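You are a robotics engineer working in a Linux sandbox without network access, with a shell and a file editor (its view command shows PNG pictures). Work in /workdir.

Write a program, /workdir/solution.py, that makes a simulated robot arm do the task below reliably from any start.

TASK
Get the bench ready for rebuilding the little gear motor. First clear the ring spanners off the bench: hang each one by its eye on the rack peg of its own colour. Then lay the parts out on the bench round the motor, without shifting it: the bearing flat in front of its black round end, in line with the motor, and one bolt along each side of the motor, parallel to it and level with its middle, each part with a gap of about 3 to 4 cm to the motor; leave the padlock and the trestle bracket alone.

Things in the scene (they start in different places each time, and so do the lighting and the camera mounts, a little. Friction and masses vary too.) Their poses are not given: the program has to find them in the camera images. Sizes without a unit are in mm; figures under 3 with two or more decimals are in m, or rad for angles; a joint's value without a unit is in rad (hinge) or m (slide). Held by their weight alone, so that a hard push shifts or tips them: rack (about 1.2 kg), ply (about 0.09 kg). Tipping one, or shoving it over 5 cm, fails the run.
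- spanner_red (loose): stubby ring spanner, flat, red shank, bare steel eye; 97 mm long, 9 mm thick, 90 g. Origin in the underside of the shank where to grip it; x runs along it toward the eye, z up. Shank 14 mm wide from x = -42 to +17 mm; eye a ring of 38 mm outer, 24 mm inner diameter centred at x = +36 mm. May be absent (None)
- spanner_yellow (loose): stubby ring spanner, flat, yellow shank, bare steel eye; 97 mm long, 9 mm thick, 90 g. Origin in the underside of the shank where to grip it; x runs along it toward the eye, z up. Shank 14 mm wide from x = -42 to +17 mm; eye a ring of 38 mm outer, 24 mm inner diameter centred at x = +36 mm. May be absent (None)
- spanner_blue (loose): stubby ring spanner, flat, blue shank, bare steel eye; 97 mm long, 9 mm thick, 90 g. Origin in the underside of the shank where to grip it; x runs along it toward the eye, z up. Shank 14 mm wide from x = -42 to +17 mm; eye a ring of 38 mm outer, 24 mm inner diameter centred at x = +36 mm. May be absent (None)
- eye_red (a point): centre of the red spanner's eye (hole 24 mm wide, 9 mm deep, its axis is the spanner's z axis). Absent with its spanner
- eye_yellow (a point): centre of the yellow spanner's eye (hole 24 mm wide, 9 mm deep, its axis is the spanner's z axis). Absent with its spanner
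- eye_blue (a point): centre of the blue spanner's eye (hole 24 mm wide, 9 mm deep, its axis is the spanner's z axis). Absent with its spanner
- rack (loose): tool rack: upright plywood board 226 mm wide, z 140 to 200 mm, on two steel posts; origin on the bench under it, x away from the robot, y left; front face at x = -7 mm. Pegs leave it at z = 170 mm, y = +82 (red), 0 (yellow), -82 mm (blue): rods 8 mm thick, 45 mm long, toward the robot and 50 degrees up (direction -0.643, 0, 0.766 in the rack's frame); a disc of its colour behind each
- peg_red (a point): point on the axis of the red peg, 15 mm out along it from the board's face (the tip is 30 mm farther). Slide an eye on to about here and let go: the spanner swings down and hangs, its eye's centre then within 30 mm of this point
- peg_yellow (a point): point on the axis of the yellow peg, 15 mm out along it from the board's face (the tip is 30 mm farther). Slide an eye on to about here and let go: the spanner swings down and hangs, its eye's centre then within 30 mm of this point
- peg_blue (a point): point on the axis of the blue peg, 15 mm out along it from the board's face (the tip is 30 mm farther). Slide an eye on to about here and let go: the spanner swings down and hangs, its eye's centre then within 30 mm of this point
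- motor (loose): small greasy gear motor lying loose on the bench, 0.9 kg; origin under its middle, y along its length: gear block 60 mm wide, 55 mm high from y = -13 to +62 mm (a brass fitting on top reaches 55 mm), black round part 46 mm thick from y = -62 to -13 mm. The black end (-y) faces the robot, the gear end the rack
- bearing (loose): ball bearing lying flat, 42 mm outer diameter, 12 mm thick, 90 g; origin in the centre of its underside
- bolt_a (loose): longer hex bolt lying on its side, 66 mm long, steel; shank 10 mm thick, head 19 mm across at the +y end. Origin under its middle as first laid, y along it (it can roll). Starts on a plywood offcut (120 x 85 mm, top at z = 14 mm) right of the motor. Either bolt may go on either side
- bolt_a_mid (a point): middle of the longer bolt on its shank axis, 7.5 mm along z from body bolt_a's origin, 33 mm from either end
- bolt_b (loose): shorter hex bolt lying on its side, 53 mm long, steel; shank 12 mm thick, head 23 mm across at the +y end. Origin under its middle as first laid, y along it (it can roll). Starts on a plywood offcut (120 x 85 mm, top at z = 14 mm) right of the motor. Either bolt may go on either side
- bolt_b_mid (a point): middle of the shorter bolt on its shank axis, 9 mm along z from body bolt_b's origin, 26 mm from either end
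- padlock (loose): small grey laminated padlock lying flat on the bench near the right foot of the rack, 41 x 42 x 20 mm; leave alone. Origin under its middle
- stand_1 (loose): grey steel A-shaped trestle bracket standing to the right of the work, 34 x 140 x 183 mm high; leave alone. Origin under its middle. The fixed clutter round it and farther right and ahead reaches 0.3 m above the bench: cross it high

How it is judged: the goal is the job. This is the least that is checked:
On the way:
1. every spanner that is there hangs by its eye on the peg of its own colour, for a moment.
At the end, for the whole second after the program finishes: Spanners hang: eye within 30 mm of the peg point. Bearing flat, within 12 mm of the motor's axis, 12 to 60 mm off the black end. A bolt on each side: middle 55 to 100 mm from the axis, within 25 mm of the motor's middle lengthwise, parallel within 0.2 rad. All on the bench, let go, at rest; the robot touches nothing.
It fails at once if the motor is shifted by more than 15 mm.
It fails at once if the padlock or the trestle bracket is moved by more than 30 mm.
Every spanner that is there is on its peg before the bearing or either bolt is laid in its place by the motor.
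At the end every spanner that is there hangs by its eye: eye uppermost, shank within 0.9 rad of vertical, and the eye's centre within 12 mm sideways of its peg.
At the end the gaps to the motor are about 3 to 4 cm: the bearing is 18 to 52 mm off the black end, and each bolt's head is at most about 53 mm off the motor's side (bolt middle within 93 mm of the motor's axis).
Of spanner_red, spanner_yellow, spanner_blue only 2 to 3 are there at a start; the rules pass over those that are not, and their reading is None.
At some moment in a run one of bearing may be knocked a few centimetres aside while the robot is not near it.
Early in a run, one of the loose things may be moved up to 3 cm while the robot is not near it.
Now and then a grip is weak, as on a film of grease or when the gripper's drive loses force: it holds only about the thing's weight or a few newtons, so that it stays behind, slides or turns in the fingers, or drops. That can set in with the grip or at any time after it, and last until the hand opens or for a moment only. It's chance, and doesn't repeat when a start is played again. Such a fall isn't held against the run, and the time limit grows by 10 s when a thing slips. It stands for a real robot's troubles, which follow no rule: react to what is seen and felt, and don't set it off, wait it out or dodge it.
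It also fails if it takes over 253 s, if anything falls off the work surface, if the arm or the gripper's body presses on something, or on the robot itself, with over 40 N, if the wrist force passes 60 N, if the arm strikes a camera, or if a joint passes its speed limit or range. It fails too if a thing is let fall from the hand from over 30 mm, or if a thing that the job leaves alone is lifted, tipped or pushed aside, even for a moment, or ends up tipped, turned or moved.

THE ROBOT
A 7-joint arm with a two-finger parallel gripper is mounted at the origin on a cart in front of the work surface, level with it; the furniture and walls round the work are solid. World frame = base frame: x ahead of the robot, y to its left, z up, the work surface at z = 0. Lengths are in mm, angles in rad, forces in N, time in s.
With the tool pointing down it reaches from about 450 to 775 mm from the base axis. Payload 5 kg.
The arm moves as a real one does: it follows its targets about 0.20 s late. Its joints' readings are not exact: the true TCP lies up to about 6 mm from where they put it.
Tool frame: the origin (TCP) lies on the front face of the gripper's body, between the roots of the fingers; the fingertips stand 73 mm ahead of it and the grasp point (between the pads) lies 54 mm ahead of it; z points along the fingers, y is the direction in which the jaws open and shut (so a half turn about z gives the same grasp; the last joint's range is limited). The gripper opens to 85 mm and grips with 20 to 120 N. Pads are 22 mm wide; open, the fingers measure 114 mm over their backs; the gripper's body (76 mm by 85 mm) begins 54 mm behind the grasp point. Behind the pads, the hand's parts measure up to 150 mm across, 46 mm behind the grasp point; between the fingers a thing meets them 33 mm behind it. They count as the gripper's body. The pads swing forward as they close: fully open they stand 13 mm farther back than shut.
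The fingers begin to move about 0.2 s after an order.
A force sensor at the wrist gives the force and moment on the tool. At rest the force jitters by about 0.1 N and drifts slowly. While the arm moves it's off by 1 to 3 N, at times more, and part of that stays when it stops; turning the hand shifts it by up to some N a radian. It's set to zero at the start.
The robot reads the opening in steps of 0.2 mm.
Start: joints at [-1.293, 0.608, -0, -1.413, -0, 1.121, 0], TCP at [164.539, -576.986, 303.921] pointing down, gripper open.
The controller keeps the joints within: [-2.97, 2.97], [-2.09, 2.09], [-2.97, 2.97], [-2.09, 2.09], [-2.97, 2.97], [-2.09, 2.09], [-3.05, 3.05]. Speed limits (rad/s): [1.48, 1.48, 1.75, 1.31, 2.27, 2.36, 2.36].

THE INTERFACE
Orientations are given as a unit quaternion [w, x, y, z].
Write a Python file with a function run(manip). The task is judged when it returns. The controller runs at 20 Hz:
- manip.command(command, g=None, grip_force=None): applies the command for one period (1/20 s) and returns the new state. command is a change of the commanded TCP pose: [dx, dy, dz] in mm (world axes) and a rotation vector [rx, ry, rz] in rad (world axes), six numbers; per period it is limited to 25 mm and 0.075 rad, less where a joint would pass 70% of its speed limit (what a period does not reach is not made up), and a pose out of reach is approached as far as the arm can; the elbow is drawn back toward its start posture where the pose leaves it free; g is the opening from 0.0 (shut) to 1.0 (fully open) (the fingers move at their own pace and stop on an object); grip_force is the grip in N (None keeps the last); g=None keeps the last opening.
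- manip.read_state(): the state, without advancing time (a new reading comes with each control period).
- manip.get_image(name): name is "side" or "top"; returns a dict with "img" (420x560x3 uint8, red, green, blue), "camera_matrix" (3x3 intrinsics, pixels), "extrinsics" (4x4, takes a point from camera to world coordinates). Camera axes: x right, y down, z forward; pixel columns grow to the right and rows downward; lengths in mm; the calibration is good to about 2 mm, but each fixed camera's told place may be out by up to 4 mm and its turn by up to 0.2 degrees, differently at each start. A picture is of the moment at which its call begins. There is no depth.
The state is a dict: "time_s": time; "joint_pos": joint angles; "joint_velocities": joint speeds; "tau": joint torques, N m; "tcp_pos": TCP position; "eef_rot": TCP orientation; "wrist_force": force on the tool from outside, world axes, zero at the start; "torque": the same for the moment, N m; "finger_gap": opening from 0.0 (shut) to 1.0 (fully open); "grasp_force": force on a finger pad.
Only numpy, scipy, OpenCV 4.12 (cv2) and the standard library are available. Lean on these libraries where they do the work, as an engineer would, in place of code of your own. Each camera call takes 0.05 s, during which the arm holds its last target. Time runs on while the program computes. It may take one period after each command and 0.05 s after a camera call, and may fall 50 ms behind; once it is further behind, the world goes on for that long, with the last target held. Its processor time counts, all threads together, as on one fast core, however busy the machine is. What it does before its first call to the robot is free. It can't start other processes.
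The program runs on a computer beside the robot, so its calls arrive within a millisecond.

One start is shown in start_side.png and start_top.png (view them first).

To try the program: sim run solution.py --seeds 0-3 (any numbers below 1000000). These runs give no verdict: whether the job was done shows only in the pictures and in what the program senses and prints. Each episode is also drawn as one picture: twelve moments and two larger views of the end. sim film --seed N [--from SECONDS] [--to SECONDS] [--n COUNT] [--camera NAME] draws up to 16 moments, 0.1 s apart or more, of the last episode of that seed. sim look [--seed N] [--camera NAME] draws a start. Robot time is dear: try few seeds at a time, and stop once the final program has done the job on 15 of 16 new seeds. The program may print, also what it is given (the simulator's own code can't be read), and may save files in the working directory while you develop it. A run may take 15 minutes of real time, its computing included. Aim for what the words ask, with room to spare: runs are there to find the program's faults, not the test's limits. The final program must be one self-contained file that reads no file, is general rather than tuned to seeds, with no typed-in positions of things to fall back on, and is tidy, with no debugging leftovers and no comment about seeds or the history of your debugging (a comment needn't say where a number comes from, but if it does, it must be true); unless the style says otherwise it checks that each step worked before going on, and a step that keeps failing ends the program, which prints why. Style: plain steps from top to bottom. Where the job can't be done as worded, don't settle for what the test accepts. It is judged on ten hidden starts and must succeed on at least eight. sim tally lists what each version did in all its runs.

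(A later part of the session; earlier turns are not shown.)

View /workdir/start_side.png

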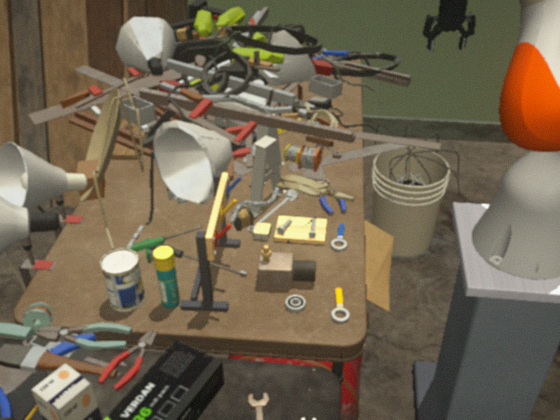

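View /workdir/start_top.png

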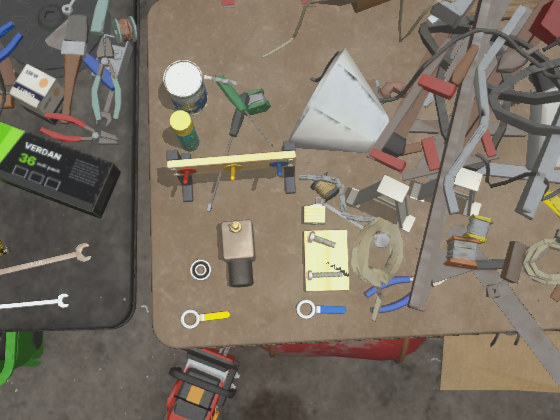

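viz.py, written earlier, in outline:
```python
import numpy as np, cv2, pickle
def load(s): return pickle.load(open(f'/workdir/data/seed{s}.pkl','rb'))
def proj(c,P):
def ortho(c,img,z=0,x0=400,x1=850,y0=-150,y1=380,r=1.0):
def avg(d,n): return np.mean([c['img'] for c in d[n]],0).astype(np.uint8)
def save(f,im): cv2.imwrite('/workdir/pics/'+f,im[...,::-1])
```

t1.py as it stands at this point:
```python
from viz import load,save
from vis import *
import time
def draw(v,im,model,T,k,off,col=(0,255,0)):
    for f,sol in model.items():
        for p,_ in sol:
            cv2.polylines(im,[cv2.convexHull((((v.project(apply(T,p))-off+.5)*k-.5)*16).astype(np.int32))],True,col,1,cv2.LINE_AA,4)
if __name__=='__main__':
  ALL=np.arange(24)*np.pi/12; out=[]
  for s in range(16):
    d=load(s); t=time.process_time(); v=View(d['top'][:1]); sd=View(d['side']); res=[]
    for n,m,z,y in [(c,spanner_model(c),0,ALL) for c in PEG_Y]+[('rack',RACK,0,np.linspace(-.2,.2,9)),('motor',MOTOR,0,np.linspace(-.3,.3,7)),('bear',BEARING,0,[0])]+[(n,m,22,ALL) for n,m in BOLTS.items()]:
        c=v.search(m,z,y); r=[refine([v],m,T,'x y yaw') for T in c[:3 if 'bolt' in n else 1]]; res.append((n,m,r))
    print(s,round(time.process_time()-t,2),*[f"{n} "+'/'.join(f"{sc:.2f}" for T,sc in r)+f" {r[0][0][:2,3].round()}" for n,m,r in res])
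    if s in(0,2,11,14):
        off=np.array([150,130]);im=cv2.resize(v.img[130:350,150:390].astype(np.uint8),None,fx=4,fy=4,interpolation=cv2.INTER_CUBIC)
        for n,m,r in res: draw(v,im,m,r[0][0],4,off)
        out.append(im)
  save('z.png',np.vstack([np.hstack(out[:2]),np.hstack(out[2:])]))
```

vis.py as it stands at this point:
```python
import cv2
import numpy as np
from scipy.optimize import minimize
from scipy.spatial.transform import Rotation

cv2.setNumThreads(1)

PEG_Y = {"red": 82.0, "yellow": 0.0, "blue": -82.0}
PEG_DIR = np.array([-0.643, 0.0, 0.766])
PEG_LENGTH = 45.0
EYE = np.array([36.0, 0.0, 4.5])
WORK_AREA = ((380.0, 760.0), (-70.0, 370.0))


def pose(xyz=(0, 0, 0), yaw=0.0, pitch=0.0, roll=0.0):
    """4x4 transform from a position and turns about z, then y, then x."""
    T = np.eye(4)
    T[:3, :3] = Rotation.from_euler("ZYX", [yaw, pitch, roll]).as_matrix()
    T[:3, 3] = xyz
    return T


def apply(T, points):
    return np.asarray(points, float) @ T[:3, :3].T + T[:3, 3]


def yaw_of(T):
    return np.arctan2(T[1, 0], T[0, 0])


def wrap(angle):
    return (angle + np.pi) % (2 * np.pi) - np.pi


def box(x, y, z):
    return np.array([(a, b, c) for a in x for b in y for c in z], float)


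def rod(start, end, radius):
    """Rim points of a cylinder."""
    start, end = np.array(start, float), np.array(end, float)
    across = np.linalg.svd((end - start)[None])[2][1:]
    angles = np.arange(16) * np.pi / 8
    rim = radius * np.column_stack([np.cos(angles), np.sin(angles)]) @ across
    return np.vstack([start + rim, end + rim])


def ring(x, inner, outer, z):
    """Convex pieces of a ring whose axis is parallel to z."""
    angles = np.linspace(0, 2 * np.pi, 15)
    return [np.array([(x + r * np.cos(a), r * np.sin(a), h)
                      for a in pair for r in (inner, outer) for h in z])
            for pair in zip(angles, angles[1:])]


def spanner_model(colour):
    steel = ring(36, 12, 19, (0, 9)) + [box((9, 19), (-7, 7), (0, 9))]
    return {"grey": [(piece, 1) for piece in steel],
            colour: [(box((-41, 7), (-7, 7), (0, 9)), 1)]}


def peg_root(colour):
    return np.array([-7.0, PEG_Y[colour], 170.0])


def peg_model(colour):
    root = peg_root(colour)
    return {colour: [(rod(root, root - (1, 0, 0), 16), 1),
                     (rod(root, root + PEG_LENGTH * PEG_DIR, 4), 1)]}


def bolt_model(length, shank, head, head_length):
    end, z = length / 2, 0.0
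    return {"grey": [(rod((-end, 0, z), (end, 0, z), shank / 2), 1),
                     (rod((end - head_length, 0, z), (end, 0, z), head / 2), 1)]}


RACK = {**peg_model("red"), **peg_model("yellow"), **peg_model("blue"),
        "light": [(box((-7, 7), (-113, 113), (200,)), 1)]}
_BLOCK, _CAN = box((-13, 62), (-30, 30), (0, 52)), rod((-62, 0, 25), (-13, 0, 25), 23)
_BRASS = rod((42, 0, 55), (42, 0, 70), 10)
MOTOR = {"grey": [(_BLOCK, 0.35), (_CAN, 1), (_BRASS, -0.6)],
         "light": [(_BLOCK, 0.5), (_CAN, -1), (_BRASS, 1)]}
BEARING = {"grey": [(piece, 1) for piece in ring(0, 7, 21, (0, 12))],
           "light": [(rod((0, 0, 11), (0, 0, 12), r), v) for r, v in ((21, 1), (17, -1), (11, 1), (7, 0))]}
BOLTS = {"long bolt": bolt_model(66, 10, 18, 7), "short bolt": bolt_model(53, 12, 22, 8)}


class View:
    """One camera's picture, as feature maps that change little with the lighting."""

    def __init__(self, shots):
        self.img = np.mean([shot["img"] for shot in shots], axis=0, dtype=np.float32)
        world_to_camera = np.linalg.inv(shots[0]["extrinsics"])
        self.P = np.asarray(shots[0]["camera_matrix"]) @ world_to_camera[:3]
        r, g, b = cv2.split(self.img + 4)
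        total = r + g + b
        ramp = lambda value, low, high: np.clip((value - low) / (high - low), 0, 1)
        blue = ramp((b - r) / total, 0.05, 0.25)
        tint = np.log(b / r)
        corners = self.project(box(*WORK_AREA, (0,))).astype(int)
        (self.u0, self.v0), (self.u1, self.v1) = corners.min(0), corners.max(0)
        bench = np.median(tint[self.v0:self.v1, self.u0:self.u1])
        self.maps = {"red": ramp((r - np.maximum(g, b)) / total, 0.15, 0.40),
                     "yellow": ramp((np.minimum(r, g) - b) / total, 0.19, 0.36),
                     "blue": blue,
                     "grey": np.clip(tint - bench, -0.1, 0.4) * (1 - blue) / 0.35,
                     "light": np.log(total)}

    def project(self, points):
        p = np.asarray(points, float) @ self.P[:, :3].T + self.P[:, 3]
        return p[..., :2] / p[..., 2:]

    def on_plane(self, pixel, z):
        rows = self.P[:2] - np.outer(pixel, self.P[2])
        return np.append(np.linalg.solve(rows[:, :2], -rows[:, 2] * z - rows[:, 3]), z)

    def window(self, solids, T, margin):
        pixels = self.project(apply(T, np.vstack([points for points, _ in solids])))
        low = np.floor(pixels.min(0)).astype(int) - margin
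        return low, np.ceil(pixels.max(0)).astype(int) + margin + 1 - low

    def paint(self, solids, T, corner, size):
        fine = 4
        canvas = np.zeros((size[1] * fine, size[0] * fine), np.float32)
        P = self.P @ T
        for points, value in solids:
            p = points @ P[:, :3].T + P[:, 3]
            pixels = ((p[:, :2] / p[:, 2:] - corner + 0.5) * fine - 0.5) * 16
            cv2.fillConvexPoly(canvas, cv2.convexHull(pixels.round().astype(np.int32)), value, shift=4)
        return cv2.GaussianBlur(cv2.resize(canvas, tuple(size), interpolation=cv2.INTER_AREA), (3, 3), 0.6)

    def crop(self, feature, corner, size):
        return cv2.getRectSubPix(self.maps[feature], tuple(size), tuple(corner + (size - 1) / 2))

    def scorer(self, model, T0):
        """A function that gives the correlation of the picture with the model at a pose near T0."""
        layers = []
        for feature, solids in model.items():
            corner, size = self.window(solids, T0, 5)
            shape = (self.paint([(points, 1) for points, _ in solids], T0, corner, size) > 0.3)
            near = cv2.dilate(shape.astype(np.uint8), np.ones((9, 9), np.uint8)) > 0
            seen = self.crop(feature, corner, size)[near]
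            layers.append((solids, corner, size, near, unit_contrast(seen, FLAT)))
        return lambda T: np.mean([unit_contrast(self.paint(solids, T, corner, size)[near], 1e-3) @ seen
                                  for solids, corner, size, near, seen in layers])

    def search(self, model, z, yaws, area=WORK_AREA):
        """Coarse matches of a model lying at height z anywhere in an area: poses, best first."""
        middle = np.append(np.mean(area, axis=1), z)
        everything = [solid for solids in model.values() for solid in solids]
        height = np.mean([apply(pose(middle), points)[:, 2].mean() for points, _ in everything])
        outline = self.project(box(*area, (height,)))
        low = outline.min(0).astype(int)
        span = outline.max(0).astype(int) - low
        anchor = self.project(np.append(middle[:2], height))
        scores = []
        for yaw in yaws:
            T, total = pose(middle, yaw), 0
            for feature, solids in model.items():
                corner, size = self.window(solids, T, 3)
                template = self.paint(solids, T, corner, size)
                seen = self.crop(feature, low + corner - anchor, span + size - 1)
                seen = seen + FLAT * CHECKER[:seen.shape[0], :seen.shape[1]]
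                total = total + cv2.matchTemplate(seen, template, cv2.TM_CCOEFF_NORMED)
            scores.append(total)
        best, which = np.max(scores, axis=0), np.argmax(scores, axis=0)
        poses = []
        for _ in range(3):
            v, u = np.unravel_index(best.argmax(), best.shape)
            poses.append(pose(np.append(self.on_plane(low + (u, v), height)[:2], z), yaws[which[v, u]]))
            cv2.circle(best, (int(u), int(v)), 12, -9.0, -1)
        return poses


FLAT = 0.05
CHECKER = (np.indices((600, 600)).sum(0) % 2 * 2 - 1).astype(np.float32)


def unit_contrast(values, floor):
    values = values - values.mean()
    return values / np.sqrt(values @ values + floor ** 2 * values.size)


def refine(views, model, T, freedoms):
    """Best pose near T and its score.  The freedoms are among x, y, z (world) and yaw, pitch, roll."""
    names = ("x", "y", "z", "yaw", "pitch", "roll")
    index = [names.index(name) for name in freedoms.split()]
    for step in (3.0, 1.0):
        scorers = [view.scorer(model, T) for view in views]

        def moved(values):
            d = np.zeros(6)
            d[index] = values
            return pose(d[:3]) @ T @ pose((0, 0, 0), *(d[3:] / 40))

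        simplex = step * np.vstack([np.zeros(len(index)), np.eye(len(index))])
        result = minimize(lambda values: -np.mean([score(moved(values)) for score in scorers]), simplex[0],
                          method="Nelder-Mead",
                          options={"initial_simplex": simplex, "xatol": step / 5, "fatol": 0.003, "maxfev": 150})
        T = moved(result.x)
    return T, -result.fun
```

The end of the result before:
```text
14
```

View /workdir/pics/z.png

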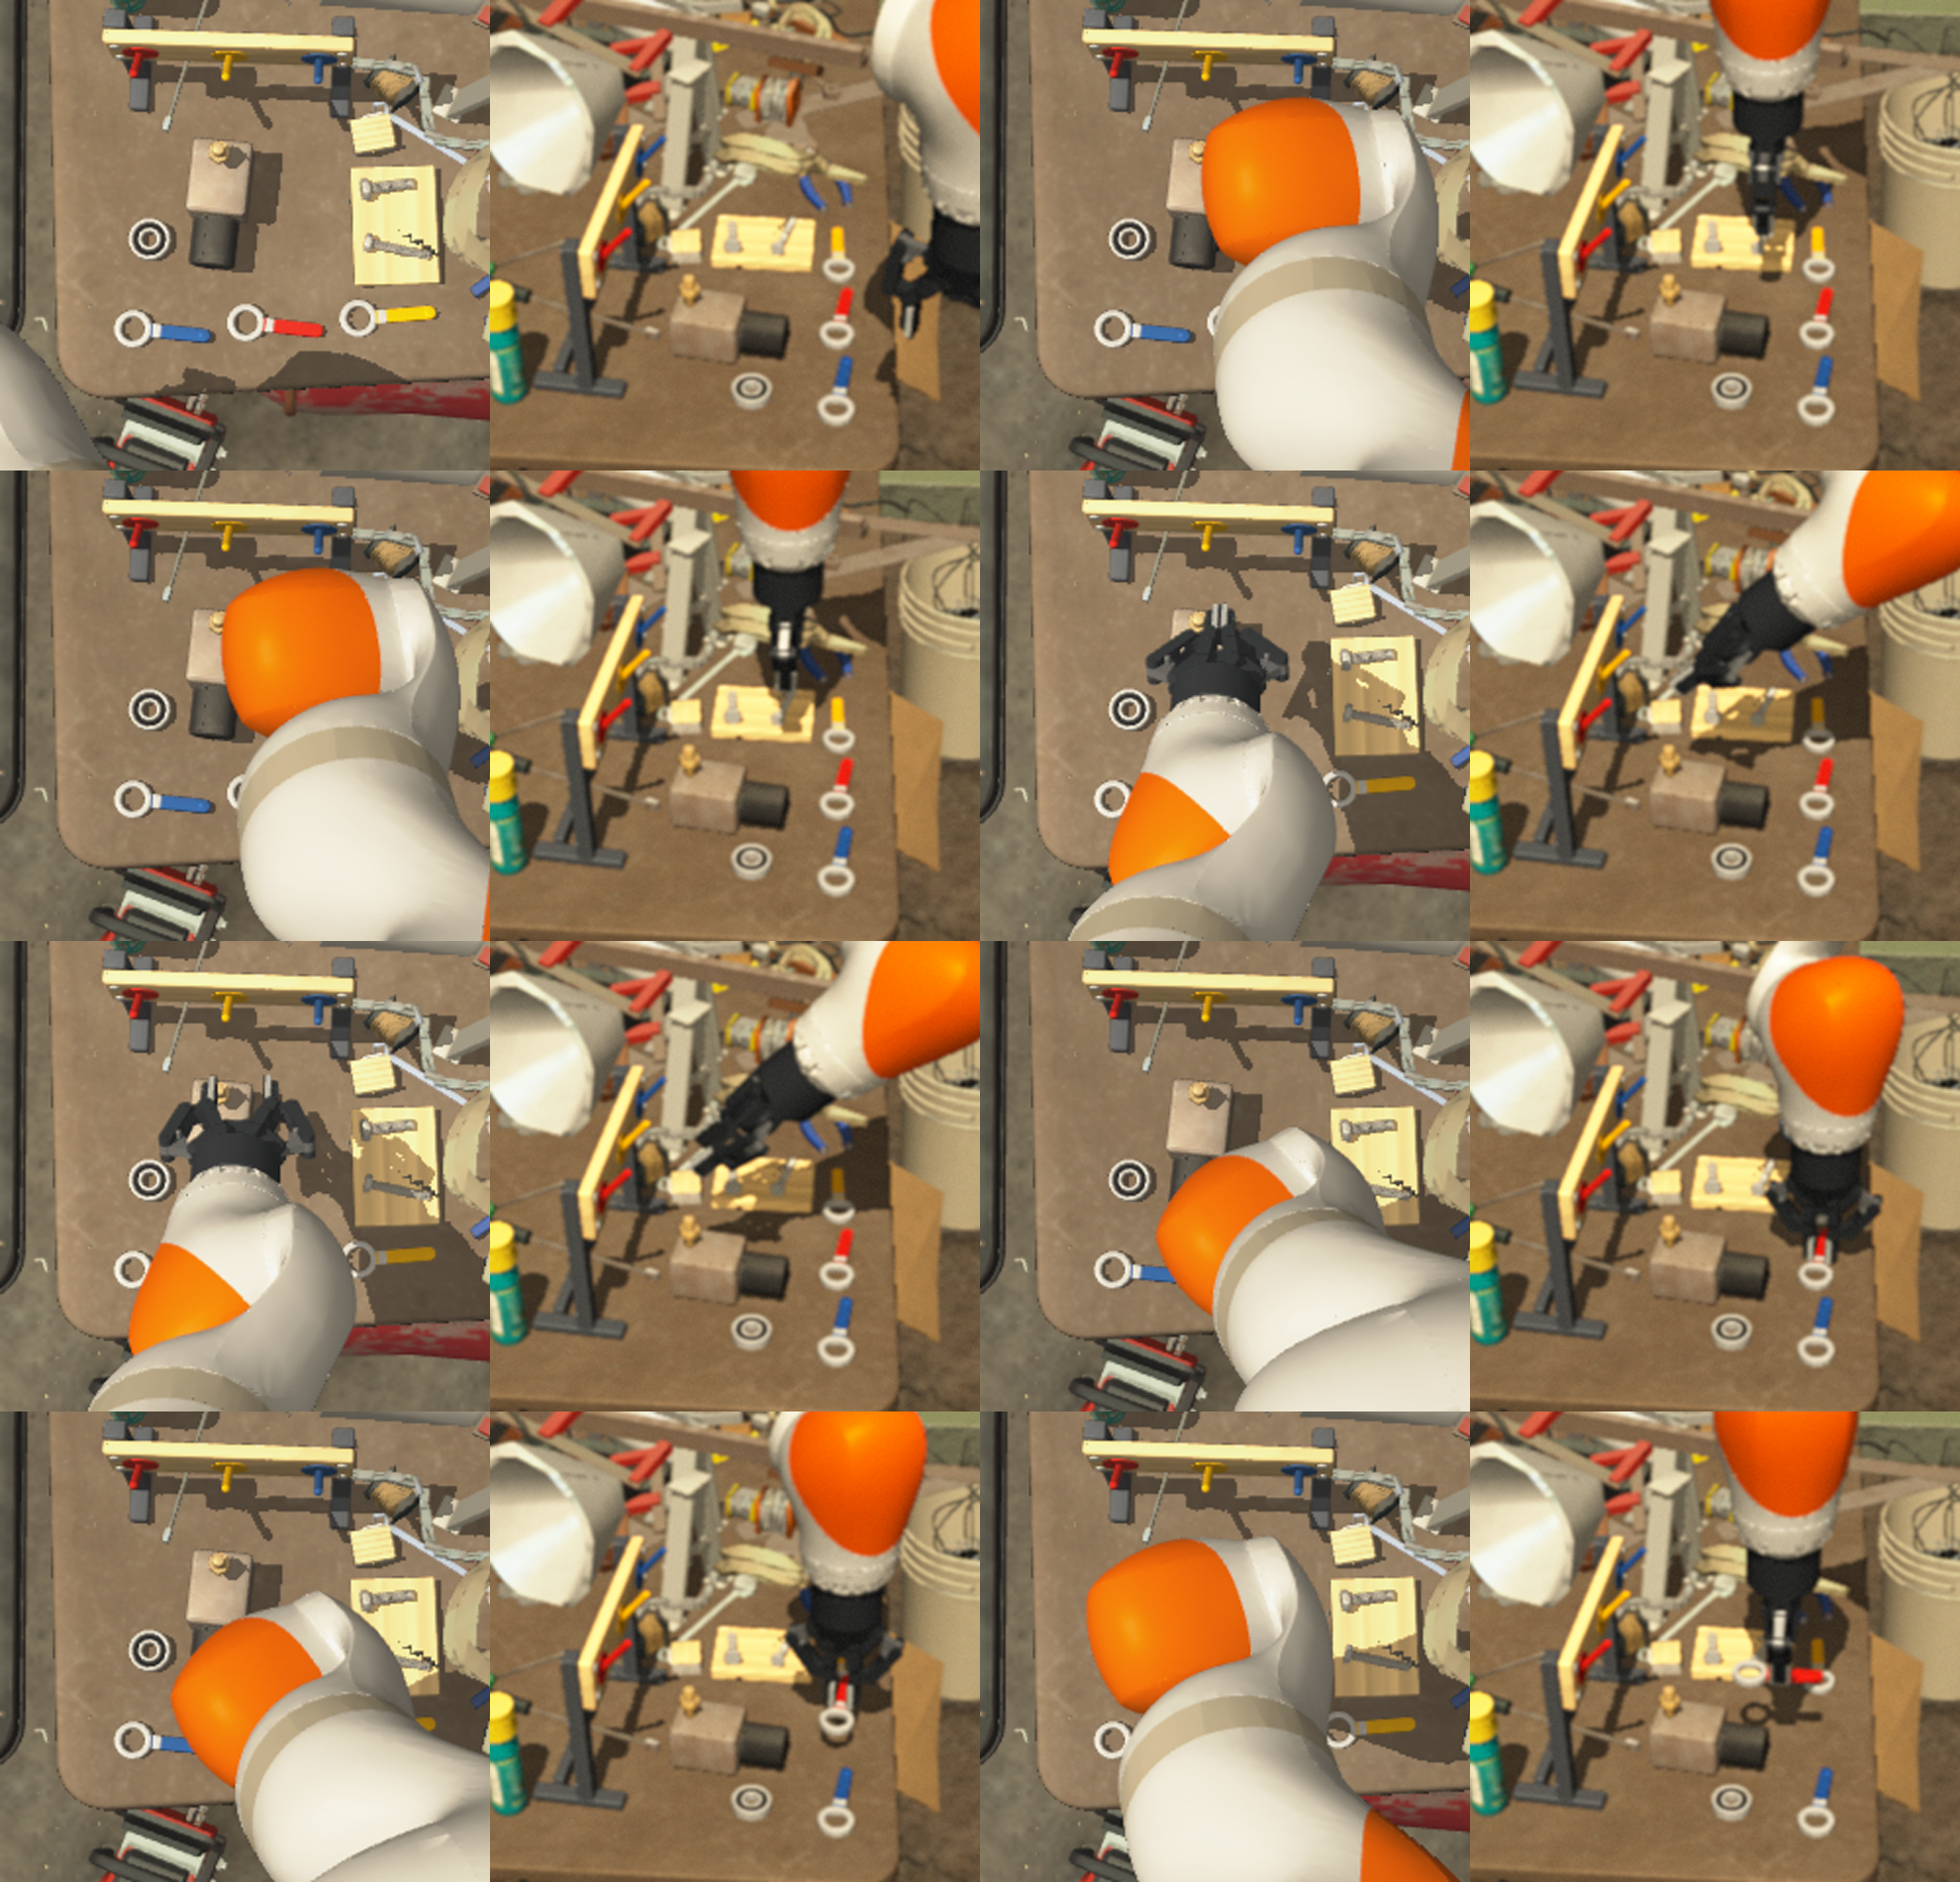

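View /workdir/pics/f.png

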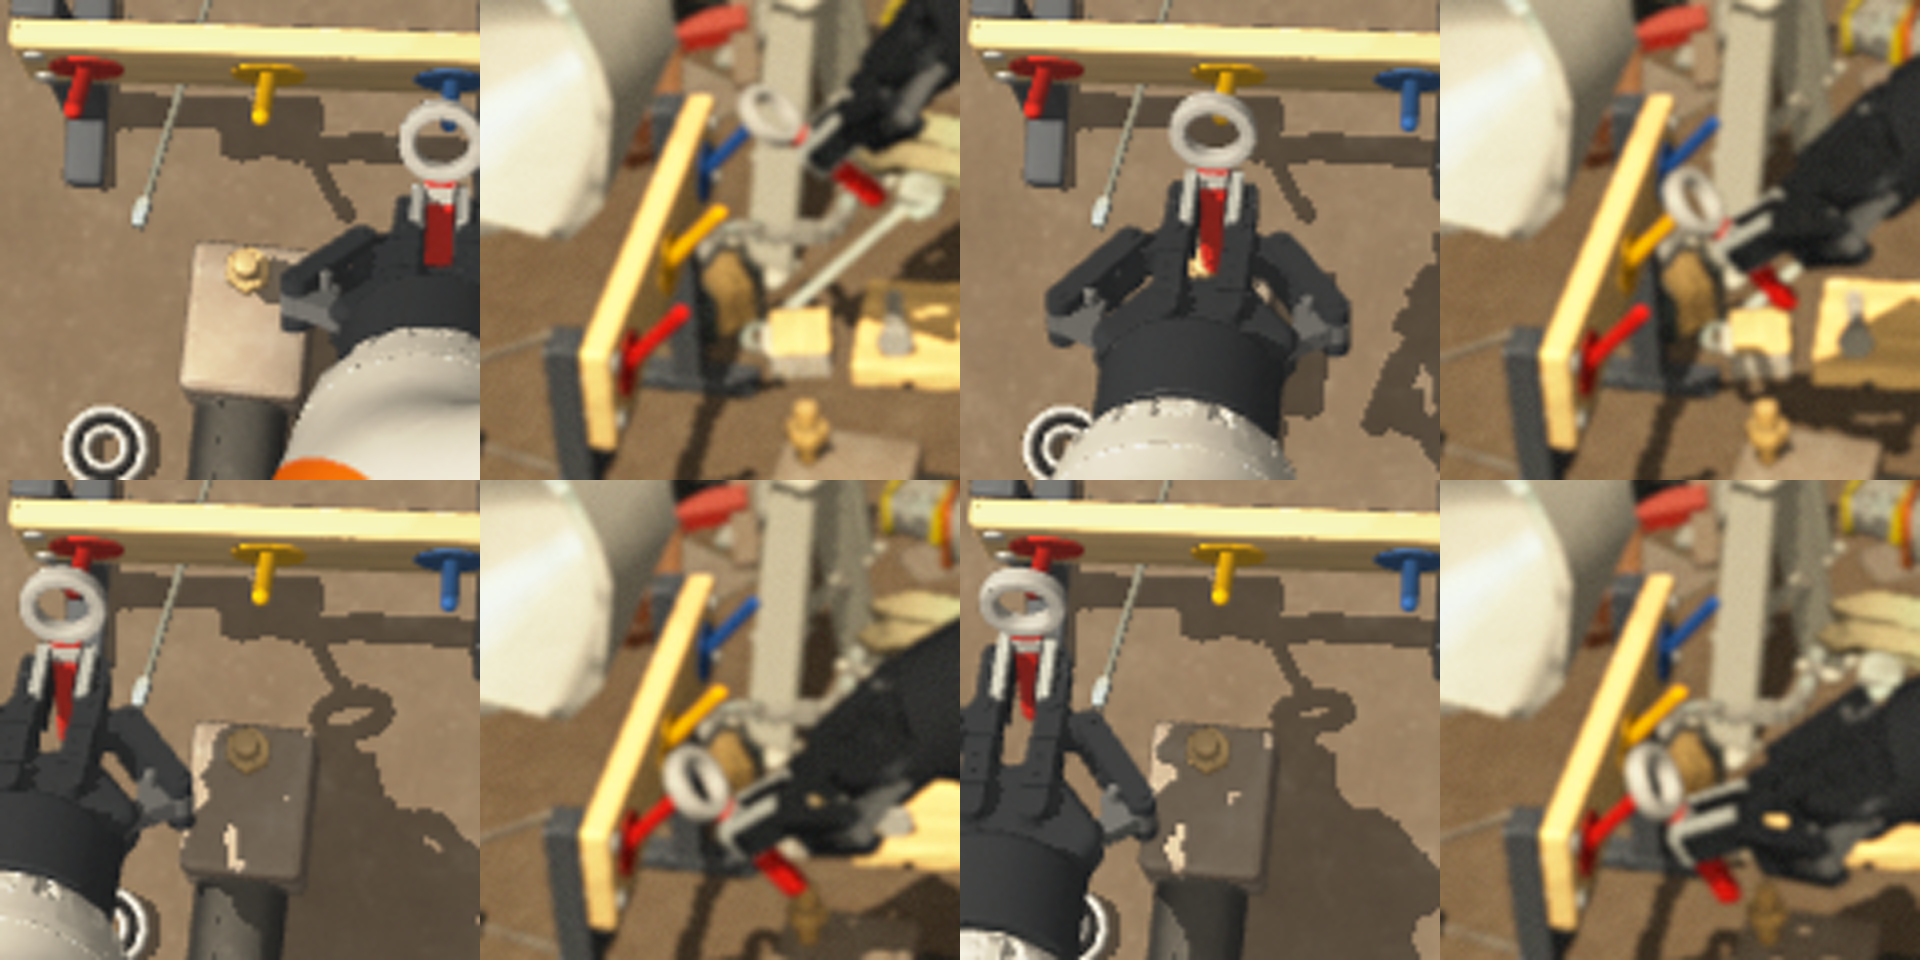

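```bash
cd /workdir; python3 - <<'E'
s=open('vis.py').read()
a=s.index('    def search(self'); b=s.index('FLAT = 0.05')
s=s[:a]+'''    def matches(self, model, T, shifts):
        """Quick scores of the model at pose T moved by each of the shifts."""
        total = 0
        for feature, solids in model.items():
            middle = apply(T, np.vstack([points for points, _ in solids])).mean(0)
            moves = self.project(middle + shifts) - self.project(middle)
            low = np.floor(moves.min(0)).astype(int)
            span = np.ceil(moves.max(0)).astype(int) - low + 1
            corner, size = self.window(solids, T, 3)
            seen = self.crop(feature, corner + low, size + span)
            seen += FLAT * CHECKER[:seen.shape[0], :seen.shape[1]]
            scores = cv2.matchTemplate(seen, self.paint(solids, T, corner, size), cv2.TM_CCOEFF_NORMED)
            total = total + map_coordinates(scores, (moves - low).T[::-1], order=1)
        return total / len(model)

    def aligned(self, model, T):
        """The picture shift that brings a model of known pose on to its place in the picture."""
        shifts = grid((-16, 16), (-20, 20), (0, 0), 2)
        near = pose(shifts[self.matches(model, T, shifts).argmax()]) @ T
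        seen, _ = refine([self], model, near, "x y")
        middle = np.vstack([points for solids in model.values() for points, _ in solids]).mean(0)
        return self.project(apply(seen, middle)) - self.project(apply(T, middle))

    def shift(self, pixels):
        self.P[:2] += np.outer(pixels, self.P[2])


def grid(x, y, z, step):
    axes = [np.arange(low, high + step / 2, step) for low, high in (x, y, z)]
    return np.stack(np.meshgrid(*axes), -1).reshape(-1, 3)


def find(view, model, yaws, area=WORK_AREA, z=0.0, count=3):
    """The best few places of a model that lies flat at height z: (pose, score), best first."""
    middle = np.append(np.mean(area, axis=1), z)
    shifts = grid(*area, (z, z), 2.5) - middle
    scores = np.array([view.matches(model, pose(middle, yaw), shifts) for yaw in yaws])
    best, found = scores.max(0), []
    for _ in range(count):
        i = best.argmax()
        found.append(refine([view], model, pose(middle + shifts[i], yaws[scores[:, i].argmax()]), "x y yaw"))
        best[np.linalg.norm(shifts - shifts[i], axis=1) < 22] = -1
    return sorted(found, key=lambda match: -match[1])


'''+s[b:]
s=s.replace('from scipy.optimize','from scipy.ndimage import map_coordinates\nfrom scipy.optimize')
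s=s.replace('''                     "light": np''','''                     "wood": np.clip(np.log(g / b) - np.median(np.log(g / b)[self.v0:self.v1, self.u0:self.u1]), -0.12, 0.1) / 0.2,
                     "light": np''')
open('vis.py','w').write(s)
E
cat > t3.py <<'E'
from viz import *
from vis import *
from t1 import draw
ALL=np.arange(36)*np.pi/18; out=[]
PLY={'wood':[(box((-60,60),(-42.5,42.5),(14,)),1)],'light':[(box((-60,60),(-42.5,42.5),(14,)),1)]}
for s in range(16):
    d=load(s); v=View(d['top'][:1])
    P,ps=find(v,PLY,np.linspace(-.3,.3,7),count=1)[0]
    area=[(P[0,3]-60,P[0,3]+60),(P[1,3]-40,P[1,3]+40)]
    r=[]
    for n,m in BOLTS.items():
        mm={'wood':[(p,-1) for p,_ in m['grey']],'light':[(p,-1) for p,_ in m['grey']]}
        mm={'wood':mm['wood']}
        r+=[(sc,n,T,m) for T,sc in find(v,mm,ALL,area,22,3)]
    r.sort(key=lambda a:-a[0])
    print(s,P[:2,3].round(),round(ps,2),*[f"{n[0]} {sc:.2f} {T[:2,3].round()}" for sc,n,T,m in r])
    k=[r[0]]+[q for q in r if np.linalg.norm(q[2][:3,3]-r[0][2][:3,3])>25][:1]
    off=np.array([290,200]);im=cv2.resize(v.img[200:310,290:370].astype(np.uint8),None,fx=3,fy=3,interpolation=cv2.INTER_CUBIC)
    for sc,n,T,m in k: draw(v,im,m,T,3,off)
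    w=cv2.resize(np.clip(v.maps['wood'][200:310,290:370]*200+130,0,255).astype(np.uint8),None,fx=3,fy=3)
    out.append(np.hstack([im,np.dstack([w]*3)]))
save('z.png',np.vstack([np.hstack(out[i:i+4]) for i in range(0,16,4)]))
ls,L=looks(2)
top,side=View(ls[1]['top']),View(ls[1]['side'])
rack,_=find(top,RACK,np.linspace(-.2,.2,9),count=1)[0]
for c in PEG_Y: 
    T,sc=find(top,spanner_model(c),ALL)[0]
    print(c,side.aligned(peg_model(c),rack),top.aligned(peg_model(c),rack),side.aligned(spanner_model(c),T))
sh=side.aligned({c:RACK[c] for c in PEG_Y},rack)
R=[(p,1) for p in ring(0,12,19,(-4,4))]; EYEM={'grey':R,'light':R}
for i in (7,8,9,10,11,12):
    st=ls[i]['st'];H=np.eye(4);H[:3,:3]=Rotation.from_quat(np.roll(st['eef_rot'],-1)).as_matrix()@np.diag([1,-1,-1]);H[:3,3]=st['tcp_pos']; H=H@pose((36,0,-54-17.5))
    vs=[View(ls[i]['top']),View(ls[i]['side'])]; vs[1].shift(sh)
    if i<9: vs=vs[1:]
    g=grid((-24,24),(-16,16),(-24,24) if i>8 else (0,0),2); sc=sum(v.matches(EYEM,H,g) for v in vs)
    T,s=refine(vs,EYEM,pose(g[sc.argmax()])@H,'x y z' if i>8 else 'x y')
    print(i,(T-H)[:3,3].round(1),(np.linalg.inv(H)@T)[:3,3].round(1),round(s,2),[[round(v.scorer({f:R},T)(T),2) for f in EYEM] for v in vs])
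E
python3 t3.py
```

View /workdir/pics/z.png

```text
0 [533.  12.] 0.6 s 0.97 [566.  11.] l 0.83 [510.  20.] l 0.78 [566.   5.] s 0.70 [510.  25.] s 0.66 [510.  22.] l 0.65 [509.  31.]
1 [527.  17.] 0.62 s 0.93 [557.  23.] l 0.87 [497.  17.] l 0.83 [558.  17.] s 0.74 [497.  23.] l 0.67 [497.   1.] s 0.62 [497.   9.]
2 [533.  14.] 0.59 s 0.91 [572.  20.] l 0.85 [508.  12.] l 0.80 [572.  13.] s 0.68 [509.  19.] l 0.60 [505.  -3.] s 0.52 [504. -10.]
3 [530.   8.] 0.61 s 0.94 [560.  15.] l 0.87 [506.   7.] l 0.83 [558.   9.] s 0.73 [507.  12.] l 0.67 [505.  -1.] s 0.54 [504. -14.]
4 [525.  13.] 0.58 s 0.87 [502.  23.] l 0.79 [562.  20.] l 0.78 [502.  16.] l 0.65 [502.  31.] s 0.61 [560.  16.] s 0.53 [502.  39.]
5 [528.  12.] 0.58 s 0.87 [505.  12.] l 0.82 [561.  20.] l 0.76 [507.   5.] s 0.65 [560.  26.] l 0.64 [559.  32.] s 0.54 [557.  39.]
6 [532.  10.] 0.6 l 0.91 [564.  14.] s 0.90 [508.   9.] l 0.84 [507.   3.] s 0.74 [563.  20.] s 0.63 [564.  11.] l 0.56 [507. -12.]
7 [532.  13.] 0.6 s 0.94 [564.  10.] l 0.87 [509.  19.] l 0.75 [565.   3.] s 0.71 [509.  25.] s 0.69 [509.  16.] l 0.66 [509.  31.]
8 [529.  11.] 0.56 l 0.94 [560.  11.] s 0.92 [500.  17.] l 0.78 [498.  11.] s 0.76 [559.  17.] l 0.62 [561.  -5.] s 0.51 [562. -13.]
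9 [628. 314.] 0.49 s 0.63 [689. 271.] l 0.58 [693. 264.] s 0.54 [685. 269.] l 0.52 [693. 273.] l 0.43 [694. 264.] s 0.40 [667. 289.]
10 [530.  14.] 0.62 s 0.89 [504.  14.] l 0.87 [564.  22.] l 0.84 [503.   8.] l 0.75 [564.  22.] s 0.69 [565.  28.] s 0.65 [563.  17.]
11 [524.  11.] 0.6 s 0.94 [556.  10.] l 0.80 [500.  22.] l 0.75 [555.   3.] s 0.66 [500.  30.] s 0.65 [500.  16.] l 0.63 [499.  -2.]
12 [530.  14.] 0.6 s 0.88 [506.  18.] l 0.84 [565.  24.] l 0.77 [505.  11.] l 0.72 [565.  24.] s 0.66 [564.  30.] s 0.61 [566.  20.]
13 [532.  12.] 0.62 l 0.91 [565.  16.] s 0.89 [508.  12.] l 0.75 [505.   6.] s 0.73 [564.  22.] l 0.66 [564.  27.] s 0.62 [566.  13.]
14 [528.  16.] 0.6 s 0.89 [505.  16.] l 0.84 [564.  30.] l 0.84 [564.  30.] l 0.75 [507.  10.] s 0.69 [562.  37.] s 0.61 [566.  24.]
15 [529.  14.] 0.57 s 0.94 [560.  18.] l 0.87 [497.  20.] l 0.83 [558.  12.] s 0.72 [497.  26.] s 0.64 [496.  14.] l 0.64 [497.  31.]
red [-0.5537595   2.36066049] [-0.03236745 -0.11080888] [-1.31923257  2.53086155]
yellow [-0.77292277  2.22111919] [-0.12418009 -0.16653853] [-1.33301706  2.82297647]
blue [-0.72214503  2.1253843 ] [0.19225641 0.03457463] [-1.11681438  2.49299121]
7 [ 2.2 -0.2  0. ] [ 0.1 -2.2  0. ] 0.74 [[np.float32(0.75), np.float32(0.73)]]
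8 [0.5 2.8 0. ] [0.6 2.8 0. ] 0.55 [[np.float32(0.61), np.float32(0.47)]]
9 [-1.2  2.2 -1.8] [-2.2  2.1 -0.5] 0.49 [[np.float32(0.33), np.float32(0.67)], [np.float32(0.46), np.float32(0.49)]]
10 [-0.4  2.3 -3.1] [-2.7  2.3 -1.5] 0.6 [[np.float32(0.73), np.float32(0.67)], [np.float32(0.49), np.float32(0.51)]]
11 [-0.   3.  -3.3] [-2.7  3.  -1.9] 0.59 [[np.float32(0.52), np.float32(0.58)], [np.float32(0.59), np.float32(0.67)]]
12 [ 0.3  3.  -3.4] [-3.   3.  -1.6] 0.58 [[np.float32(0.55), np.float32(0.56)], [np.float32(0.58), np.float32(0.65)]]
```

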